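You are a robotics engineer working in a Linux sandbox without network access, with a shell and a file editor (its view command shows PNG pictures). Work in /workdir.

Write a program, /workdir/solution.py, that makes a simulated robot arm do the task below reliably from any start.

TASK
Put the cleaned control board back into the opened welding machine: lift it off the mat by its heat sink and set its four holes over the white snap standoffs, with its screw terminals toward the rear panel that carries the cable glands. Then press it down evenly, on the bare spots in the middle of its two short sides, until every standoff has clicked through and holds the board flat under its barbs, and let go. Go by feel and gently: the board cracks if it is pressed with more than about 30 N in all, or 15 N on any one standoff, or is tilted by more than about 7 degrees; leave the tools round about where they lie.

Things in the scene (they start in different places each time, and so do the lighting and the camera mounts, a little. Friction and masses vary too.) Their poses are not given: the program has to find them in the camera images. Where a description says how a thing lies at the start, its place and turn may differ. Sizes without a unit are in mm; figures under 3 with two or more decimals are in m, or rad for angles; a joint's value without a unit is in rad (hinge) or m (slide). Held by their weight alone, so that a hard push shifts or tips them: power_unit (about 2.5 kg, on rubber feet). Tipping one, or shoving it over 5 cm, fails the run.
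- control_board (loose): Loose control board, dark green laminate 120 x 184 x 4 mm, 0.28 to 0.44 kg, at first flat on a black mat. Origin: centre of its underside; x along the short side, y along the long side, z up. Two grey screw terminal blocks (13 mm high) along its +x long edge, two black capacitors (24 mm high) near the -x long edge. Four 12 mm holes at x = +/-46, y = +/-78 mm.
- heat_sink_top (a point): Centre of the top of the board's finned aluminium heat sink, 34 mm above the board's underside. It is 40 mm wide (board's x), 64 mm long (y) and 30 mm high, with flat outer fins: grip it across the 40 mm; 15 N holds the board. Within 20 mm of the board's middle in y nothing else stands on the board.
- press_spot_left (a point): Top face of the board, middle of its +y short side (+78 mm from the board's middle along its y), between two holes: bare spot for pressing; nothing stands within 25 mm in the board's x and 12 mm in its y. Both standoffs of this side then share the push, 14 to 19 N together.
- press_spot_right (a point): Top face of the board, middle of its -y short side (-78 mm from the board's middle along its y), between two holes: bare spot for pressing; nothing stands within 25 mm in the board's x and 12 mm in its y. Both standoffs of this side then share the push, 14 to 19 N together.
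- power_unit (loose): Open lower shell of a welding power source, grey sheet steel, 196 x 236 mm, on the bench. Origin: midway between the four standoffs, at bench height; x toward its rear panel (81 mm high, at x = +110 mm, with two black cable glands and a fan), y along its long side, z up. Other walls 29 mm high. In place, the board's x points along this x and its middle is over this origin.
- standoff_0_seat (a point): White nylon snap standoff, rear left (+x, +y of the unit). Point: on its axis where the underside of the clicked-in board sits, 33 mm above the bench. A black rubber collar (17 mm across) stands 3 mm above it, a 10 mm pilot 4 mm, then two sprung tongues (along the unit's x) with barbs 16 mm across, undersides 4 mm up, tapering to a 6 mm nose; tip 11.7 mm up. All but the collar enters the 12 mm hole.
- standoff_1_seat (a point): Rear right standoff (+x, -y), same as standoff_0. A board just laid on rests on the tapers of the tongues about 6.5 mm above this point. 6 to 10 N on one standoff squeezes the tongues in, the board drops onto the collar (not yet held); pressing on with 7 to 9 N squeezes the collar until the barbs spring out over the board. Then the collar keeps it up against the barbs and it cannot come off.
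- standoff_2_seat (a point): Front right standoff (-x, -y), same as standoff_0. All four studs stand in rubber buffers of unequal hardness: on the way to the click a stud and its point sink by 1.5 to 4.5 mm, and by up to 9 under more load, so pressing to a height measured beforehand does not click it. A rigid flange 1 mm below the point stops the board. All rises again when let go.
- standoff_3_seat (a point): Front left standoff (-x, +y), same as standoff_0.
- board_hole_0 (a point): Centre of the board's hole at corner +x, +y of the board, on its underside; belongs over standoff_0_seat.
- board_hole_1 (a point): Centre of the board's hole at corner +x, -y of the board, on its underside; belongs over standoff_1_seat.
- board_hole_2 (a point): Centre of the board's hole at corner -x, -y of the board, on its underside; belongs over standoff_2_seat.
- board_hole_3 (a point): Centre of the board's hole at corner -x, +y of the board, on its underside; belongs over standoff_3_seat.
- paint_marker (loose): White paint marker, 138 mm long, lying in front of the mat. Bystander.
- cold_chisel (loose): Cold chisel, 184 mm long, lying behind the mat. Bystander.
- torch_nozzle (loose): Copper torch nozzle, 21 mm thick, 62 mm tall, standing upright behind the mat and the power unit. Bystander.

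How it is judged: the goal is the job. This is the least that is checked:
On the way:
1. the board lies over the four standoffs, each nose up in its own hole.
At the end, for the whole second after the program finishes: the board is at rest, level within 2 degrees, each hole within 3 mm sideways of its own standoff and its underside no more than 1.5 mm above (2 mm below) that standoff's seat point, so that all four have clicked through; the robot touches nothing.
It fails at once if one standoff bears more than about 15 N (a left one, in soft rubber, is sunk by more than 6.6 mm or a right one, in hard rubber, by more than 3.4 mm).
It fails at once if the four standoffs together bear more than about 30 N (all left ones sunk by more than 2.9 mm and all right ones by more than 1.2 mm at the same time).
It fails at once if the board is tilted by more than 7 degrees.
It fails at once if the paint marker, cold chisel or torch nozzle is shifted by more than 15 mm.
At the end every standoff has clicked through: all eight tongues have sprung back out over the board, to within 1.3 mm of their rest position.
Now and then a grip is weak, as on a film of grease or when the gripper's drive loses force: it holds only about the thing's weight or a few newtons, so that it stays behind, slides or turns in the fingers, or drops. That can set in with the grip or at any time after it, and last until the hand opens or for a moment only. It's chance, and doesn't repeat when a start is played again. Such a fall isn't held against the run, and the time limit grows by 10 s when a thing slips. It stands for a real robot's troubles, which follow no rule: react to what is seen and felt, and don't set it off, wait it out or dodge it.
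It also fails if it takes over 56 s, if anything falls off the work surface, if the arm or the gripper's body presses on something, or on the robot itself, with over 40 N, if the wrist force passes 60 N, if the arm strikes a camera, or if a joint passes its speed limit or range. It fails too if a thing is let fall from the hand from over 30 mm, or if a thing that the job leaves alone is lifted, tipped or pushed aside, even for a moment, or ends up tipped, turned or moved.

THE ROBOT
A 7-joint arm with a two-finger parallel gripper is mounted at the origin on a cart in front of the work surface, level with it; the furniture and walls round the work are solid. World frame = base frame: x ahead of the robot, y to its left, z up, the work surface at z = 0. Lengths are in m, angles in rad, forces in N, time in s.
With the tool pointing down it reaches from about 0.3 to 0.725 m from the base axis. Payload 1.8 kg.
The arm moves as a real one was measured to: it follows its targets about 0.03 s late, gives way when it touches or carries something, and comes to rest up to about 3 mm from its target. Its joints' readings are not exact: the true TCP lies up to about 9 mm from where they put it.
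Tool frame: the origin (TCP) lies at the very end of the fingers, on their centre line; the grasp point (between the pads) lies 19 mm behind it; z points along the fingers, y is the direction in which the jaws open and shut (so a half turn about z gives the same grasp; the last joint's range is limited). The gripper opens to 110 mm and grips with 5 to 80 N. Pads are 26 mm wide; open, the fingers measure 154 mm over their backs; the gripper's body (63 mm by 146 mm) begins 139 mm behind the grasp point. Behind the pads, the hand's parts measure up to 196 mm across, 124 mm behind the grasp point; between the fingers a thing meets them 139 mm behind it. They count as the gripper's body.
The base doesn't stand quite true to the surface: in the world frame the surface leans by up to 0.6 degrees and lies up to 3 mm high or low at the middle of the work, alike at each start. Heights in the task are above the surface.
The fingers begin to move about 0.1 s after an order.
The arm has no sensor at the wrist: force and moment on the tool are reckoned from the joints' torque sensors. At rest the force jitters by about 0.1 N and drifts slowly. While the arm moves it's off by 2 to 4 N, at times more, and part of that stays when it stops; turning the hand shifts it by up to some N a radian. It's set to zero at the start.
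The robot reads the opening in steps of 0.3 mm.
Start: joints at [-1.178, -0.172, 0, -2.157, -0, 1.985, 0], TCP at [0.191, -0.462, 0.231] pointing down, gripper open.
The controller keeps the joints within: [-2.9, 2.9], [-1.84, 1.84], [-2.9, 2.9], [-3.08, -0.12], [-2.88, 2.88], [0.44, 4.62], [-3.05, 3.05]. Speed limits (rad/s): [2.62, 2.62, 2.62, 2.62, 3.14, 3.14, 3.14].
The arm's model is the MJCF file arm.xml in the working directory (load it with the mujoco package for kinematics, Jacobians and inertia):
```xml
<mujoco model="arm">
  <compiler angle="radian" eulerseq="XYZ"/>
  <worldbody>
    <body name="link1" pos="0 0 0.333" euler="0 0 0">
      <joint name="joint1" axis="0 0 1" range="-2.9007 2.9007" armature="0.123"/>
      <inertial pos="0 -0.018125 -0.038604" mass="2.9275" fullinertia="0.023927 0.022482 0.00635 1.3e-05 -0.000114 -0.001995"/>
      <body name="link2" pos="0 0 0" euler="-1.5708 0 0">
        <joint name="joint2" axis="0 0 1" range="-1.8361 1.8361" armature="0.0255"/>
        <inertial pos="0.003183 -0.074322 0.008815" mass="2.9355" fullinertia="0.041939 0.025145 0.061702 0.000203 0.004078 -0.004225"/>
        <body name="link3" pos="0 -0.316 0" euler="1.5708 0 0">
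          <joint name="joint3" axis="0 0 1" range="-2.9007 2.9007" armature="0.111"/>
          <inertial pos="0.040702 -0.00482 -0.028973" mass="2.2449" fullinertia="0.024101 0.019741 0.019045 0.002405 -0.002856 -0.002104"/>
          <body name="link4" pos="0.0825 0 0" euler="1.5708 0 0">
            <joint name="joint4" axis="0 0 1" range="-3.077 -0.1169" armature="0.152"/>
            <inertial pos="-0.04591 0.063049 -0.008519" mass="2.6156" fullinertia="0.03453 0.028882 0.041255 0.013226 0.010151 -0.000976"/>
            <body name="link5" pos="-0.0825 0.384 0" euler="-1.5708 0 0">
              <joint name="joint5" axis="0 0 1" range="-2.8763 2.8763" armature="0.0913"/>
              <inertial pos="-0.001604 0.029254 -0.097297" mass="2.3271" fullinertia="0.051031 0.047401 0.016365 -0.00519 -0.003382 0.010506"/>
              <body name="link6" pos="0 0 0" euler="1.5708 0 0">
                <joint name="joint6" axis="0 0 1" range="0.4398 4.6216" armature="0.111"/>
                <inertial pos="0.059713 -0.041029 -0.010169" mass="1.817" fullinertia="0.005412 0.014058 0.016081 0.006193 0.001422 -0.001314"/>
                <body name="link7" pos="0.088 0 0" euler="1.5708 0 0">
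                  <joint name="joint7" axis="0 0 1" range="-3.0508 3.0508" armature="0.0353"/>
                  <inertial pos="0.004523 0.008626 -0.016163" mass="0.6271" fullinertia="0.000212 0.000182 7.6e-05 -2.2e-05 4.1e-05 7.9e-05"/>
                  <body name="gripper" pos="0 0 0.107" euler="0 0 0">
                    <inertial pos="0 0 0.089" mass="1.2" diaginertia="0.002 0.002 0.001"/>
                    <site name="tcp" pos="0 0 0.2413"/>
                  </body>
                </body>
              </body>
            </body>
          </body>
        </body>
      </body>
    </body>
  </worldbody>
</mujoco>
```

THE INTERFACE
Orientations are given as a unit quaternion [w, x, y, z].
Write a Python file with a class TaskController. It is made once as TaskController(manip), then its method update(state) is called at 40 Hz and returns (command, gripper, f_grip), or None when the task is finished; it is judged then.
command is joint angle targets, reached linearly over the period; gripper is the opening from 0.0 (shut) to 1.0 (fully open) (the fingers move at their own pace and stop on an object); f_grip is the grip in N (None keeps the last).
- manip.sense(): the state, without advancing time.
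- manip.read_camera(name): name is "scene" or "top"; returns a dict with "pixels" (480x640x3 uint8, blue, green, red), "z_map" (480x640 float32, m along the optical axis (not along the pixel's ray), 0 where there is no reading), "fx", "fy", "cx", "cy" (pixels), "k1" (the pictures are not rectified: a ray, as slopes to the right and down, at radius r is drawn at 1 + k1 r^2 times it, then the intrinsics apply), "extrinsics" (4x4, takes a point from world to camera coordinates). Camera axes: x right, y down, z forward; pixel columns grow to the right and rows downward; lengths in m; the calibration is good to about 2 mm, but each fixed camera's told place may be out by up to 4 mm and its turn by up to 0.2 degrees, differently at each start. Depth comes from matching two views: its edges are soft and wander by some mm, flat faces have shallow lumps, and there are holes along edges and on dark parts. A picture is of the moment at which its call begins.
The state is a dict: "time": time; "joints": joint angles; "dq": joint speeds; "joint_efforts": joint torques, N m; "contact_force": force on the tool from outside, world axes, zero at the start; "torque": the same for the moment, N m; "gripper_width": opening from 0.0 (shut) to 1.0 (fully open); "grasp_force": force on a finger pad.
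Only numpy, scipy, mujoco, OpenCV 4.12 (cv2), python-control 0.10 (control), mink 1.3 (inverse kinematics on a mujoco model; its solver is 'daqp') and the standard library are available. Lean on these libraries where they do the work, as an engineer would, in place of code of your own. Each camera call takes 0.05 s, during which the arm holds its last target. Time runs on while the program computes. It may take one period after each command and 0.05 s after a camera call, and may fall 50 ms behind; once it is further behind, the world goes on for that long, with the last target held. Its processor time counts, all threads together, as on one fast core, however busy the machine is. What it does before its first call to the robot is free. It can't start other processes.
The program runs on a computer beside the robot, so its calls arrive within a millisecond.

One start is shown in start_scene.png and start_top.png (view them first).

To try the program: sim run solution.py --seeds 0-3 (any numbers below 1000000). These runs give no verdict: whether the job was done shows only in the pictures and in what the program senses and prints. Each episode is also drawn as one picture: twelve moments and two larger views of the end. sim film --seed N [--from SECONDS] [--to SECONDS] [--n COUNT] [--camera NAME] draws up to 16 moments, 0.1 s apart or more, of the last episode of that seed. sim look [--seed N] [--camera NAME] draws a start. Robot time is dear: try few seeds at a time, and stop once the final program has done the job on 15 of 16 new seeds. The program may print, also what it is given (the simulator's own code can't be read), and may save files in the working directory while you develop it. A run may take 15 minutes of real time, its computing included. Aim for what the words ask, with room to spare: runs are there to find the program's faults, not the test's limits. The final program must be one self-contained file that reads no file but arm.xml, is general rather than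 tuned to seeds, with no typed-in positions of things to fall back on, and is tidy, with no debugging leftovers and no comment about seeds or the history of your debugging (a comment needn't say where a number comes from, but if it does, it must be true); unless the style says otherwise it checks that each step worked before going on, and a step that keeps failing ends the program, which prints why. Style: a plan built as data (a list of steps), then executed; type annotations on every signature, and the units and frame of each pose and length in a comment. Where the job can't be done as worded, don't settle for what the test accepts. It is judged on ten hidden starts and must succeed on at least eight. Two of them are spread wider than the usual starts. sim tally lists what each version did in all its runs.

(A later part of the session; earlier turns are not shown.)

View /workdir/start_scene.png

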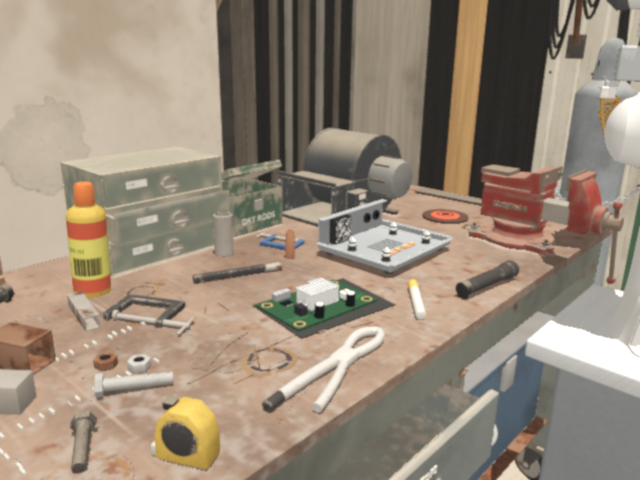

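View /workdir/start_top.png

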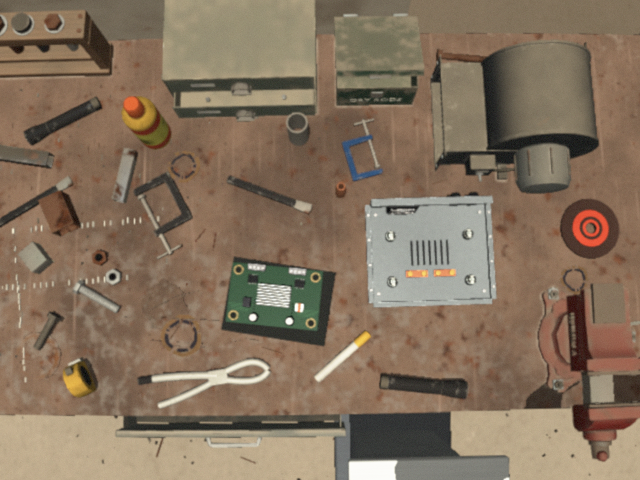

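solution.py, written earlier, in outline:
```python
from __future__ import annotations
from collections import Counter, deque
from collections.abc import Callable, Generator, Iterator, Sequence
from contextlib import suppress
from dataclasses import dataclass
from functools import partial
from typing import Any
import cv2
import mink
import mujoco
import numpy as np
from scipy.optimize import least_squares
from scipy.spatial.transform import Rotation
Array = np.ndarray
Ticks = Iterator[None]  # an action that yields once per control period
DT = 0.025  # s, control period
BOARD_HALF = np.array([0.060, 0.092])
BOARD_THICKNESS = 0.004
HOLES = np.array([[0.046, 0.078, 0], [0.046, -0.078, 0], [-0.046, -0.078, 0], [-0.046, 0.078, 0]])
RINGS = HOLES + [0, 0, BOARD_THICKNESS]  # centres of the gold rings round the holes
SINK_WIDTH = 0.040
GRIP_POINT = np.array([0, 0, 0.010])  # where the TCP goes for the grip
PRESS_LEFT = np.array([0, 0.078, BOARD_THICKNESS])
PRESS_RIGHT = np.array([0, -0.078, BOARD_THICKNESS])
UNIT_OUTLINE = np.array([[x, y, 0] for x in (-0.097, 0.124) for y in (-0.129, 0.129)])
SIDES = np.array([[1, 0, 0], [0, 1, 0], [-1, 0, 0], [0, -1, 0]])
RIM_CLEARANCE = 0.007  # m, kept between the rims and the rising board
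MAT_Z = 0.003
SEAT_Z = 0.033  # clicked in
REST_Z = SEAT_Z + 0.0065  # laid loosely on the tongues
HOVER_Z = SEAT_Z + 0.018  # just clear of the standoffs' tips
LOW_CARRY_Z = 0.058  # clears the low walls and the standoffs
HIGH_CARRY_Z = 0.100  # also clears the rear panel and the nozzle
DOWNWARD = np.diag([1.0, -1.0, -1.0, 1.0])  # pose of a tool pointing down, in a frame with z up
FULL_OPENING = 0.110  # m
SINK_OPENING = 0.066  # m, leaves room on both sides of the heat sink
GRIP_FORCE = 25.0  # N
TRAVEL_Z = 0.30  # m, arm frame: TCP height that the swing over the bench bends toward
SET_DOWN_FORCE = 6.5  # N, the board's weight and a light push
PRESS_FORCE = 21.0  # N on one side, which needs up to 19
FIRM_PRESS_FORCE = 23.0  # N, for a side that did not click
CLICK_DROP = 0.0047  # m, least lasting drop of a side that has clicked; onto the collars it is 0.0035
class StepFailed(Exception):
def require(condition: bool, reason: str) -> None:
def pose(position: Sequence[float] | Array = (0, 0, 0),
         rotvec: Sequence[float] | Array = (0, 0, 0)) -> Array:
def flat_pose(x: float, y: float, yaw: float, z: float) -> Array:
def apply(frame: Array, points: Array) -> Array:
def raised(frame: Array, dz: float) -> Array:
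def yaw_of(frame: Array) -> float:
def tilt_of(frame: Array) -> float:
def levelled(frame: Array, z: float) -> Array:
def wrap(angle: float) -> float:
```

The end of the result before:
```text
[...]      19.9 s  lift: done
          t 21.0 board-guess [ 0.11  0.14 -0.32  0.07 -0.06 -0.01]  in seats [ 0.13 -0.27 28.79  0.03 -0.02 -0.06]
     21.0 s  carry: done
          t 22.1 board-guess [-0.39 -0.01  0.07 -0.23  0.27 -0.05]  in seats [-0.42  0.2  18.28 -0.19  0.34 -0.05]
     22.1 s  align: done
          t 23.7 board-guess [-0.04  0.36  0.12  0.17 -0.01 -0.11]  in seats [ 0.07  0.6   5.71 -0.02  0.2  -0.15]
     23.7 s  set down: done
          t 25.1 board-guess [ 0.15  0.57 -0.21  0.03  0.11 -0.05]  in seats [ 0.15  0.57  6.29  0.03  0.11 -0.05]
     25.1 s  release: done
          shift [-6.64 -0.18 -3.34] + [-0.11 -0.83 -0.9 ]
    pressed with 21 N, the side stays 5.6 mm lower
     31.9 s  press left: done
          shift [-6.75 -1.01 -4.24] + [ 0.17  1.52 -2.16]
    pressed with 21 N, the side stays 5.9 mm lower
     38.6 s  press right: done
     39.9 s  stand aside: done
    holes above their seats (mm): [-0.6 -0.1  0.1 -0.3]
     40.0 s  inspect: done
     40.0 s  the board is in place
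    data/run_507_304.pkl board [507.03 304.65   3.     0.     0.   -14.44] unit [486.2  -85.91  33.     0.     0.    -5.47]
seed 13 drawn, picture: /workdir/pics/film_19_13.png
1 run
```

```bash
cd /workdir; sim film --seed 11 --from 14.4 --to 17.6 --n 4 --camera top; sim film --seed 11 --from 43.3 --to 43.6 --n 2; ls -la data pics | tail -40
```

```text
picture: /workdir/pics/part_0_11.png
picture: /workdir/pics/part_1_11.png
drwxr-xr-x 2 agent agent     4096 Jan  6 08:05 .
drwxr-xr-x 7 agent agent     4096 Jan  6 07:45 ..
-rw-r--r-- 1 agent agent 10754345 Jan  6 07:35 cap_1799220955236205932.pkl
-rw-r--r-- 1 agent agent 10754345 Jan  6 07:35 cap_1799220955254655290.pkl
-rw-r--r-- 1 agent agent 10754345 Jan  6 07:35 cap_1799220955427200107.pkl
-rw-r--r-- 1 agent agent 10754345 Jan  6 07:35 cap_1799220955434592608.pkl
-rw-r--r-- 1 agent agent 10754345 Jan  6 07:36 cap_1799220964590862802.pkl
-rw-r--r-- 1 agent agent 10754345 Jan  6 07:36 cap_1799220965089106694.pkl
-rw-r--r-- 1 agent agent 21643143 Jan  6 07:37 free.pkl
-rw-r--r-- 1 agent agent 47460222 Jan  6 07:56 run_441_315.pkl
-rw-r--r-- 1 agent agent 67108864 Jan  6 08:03 run_444_419.pkl
-rw-r--r-- 1 agent agent 60400434 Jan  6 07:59 run_457_259.pkl
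-rw-r--r-- 1 agent agent 47456502 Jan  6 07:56 run_488_266.pkl
-rw-r--r-- 1 agent agent 47456742 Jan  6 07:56 run_491_288.pkl
-rw-r--r-- 1 agent agent 43193898 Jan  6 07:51 run_504_342.pkl
-rw-r--r-- 1 agent agent 64705809 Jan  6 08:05 run_507_304.pkl
-rw-r--r-- 1 agent agent 47460342 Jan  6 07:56 run_535_319.pkl

pics:
total 16644
drwxr-xr-x 2 agent agent    4096 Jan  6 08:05 .
drwxr-xr-x 7 agent agent    4096 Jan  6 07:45 ..
-rw-r--r-- 1 agent agent  575975 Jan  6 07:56 a.png
-rw-r--r-- 1 agent agent 1098321 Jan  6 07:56 b.png
-rw-r--r-- 1 agent agent 1749077 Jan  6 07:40 c.png
-rw-r--r-- 1 agent agent  931233 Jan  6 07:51 film_11_0.png
-rw-r--r-- 1 agent agent  957029 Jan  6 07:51 film_11_1.png
-rw-r--r-- 1 agent agent  924804 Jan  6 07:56 film_15_0.png
-rw-r--r-- 1 agent agent 1003049 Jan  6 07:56 film_15_2.png
-rw-r--r-- 1 agent agent  933973 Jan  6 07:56 film_15_3.png
-rw-r--r-- 1 agent agent 1048732 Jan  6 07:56 film_15_4.png
-rw-r--r-- 1 agent agent  963437 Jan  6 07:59 film_16_10.png
-rw-r--r-- 1 agent agent  991462 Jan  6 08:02 film_17_11.png
-rw-r--r-- 1 agent agent 1024864 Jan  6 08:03 film_18_12.png
-rw-r--r-- 1 agent agent  984807 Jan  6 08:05 film_19_13.png
-rw-r--r-- 1 agent agent  911887 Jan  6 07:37 film_7_0.png
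-rw-r--r-- 1 agent agent  897125 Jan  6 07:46 film_9_0.png
-rw-r--r-- 1 agent agent  947539 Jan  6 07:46 film_9_1.png
-rw-r--r-- 1 agent agent  733841 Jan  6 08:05 part_0_11.png
-rw-r--r-- 1 agent agent  309242 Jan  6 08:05 part_1_11.png
```

View /workdir/pics/part_0_11.png

```bash
cd /workdir; cat > dev/ins.py <<'E'
import pickle,sys,glob,numpy as np,cv2,dataclasses as dc;sys.path.insert(0,'.');import solution as S
np.set_printoptions(precision=1,suppress=True,linewidth=200)
STUD=S.Sprite('grey',80,[(S.cylinder(11,0,0),190),(np.vstack([S.box(8,3,0,0),S.box(3,3,7.7,7.7)]),255)],np.vstack([S.cylinder(13,-1,-1),S.cylinder(6,6,6)]))
for fn in sorted(glob.glob('data/run_*')):
    try:d=pickle.load(open(fn,'rb'))
    except Exception:continue
    f=d['frames'][-1][2];f.setdefault('z_map',None);v=S.View('scene',f,d['ext']['scene']);g=d['seats'];print(fn)
    for sp in (S.CLICKED_RING,STUD):print('    ',[(np.round(m[0]-v.project(S.apply(g,c)),1).tolist(),round(m[1],2)) for c in S.RINGS for m in [v.match(sp,g@S.pose(c),3)]])
    P=np.arange(-3,3.1,.5);r=[v.match(S.BOARD,g@S.pose(rotvec=(np.radians(p),0,0)),3) for p in P];k=np.argmax([x[1] for x in r]);print('    ',P[k],r[k][0]-v.project(g[:3,3]),round(r[k][1],2))
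E
python dev/ins.py
```

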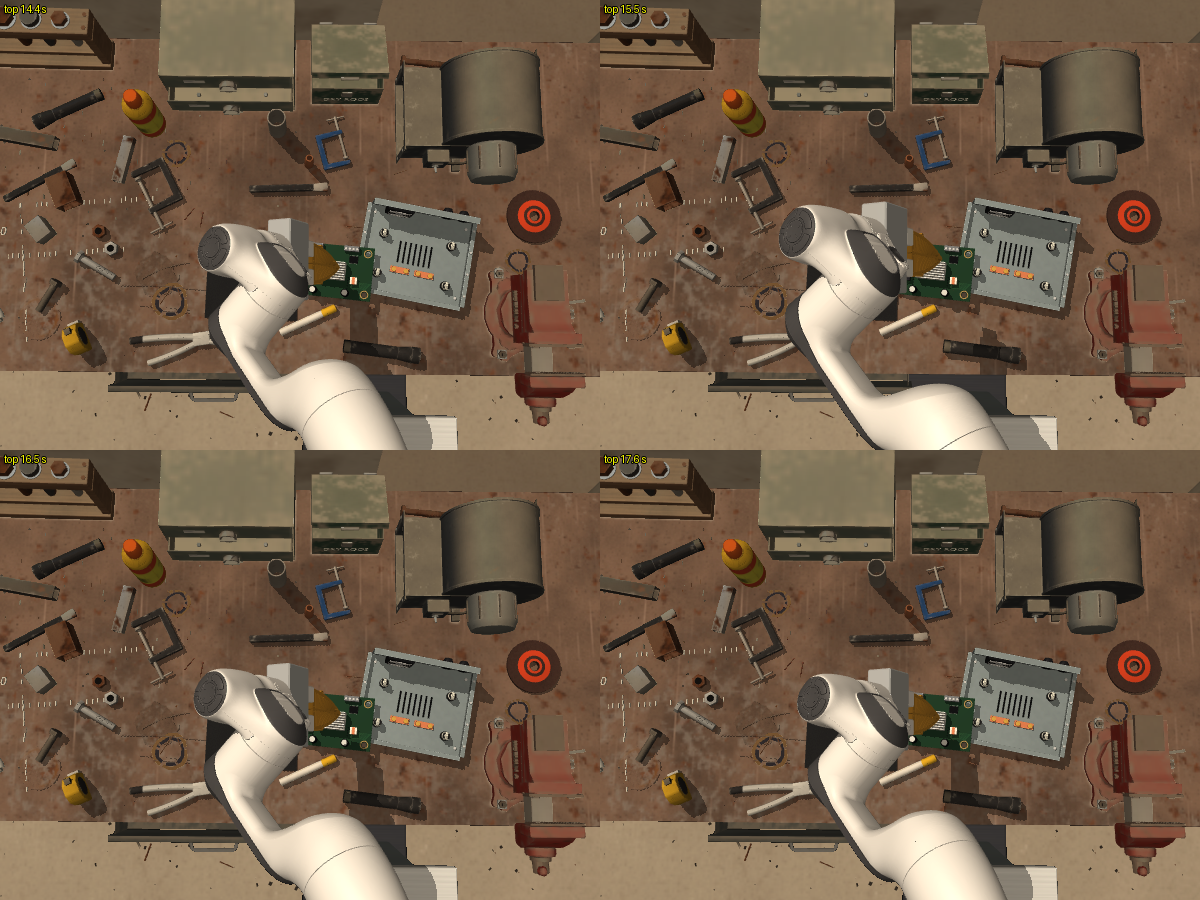

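```text
data/run_441_315.pkl
     [([-0.6, -0.1], 0.58), ([-0.5, 2.6], 0.3), ([-0.8, -0.2], 0.77), ([-1.0, -0.4], 0.65)]
     [([-0.2, -0.1], 0.98), ([-0.2, -1.2], 0.54), ([-0.2, -0.3], 0.95), ([-0.3, -0.1], 0.98)]
     0.5 [-1.5 -0.8] 0.78
data/run_457_259.pkl
     [([-0.7, -0.2], 0.74), ([0.7, 2.5], 0.43), ([-0.5, 0.2], 0.7), ([-1.0, -0.4], 0.51)]
     [([-0.5, -0.2], 0.96), ([3.0, 1.8], 0.19), ([0.6, -0.3], 0.94), ([-0.2, -0.1], 0.97)]
     0.5 [-1.1 -0.9] 0.8
data/run_488_266.pkl
     [([-0.8, 0.3], 0.68), ([-1.9, -1.1], 0.42), ([-2.2, 0.1], 0.38), ([-1.2, 0.2], 0.54)]
     [([0.1, 0.3], 0.98), ([-0.2, 2.4], 0.8), ([0.2, -0.3], 0.94), ([-0.3, 0.2], 0.98)]
     1.0 [-1.2 -0.5] 0.81
data/run_491_288.pkl
     [([-0.8, 0.2], 0.52), ([1.9, 2.6], 0.28), ([-0.7, -0.0], 0.71), ([-1.2, -0.0], 0.49)]
     [([0.1, 0.2], 0.97), ([-2.5, -0.2], 0.59), ([-0.0, -0.1], 0.93), ([-0.0, 0.3], 0.96)]
     1.0 [-1.2 -0.7] 0.79
data/run_504_342.pkl
     [([-0.5, 0.1], 0.81), ([2.7, 0.5], 0.41), ([-0.7, -0.1], 0.87), ([-0.5, 0.2], 0.85)]
     [([0.2, 0.2], 0.96), ([-3.0, 3.0], 0.08), ([-0.2, -0.4], 0.9), ([0.1, 0.2], 0.95)]
     0.5 [-0.6 -0.5] 0.82
data/run_507_304.pkl
     [([-0.7, 0.1], 0.77), ([2.3, -0.1], 0.36), ([-0.6, -0.0], 0.8), ([-1.1, 0.0], 0.74)]
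     [([0.2, 0.3], 0.95), ([-1.8, 1.1], 0.59), ([0.4, 0.2], 0.94), ([0.0, 0.2], 0.95)]
     1.0 [-1.3 -0.6] 0.78
data/run_535_319.pkl
     [([-0.7, 0.1], 0.78), ([-2.8, 1.4], 0.24), ([-0.6, -0.2], 0.93), ([-0.7, 0.1], 0.76)]
     [([0.2, 0.2], 0.96), ([-3.0, 3.0], 0.63), ([-0.1, -0.0], 0.97), ([0.1, 0.3], 0.95)]
     0.5 [-1.  -0.6] 0.8
```

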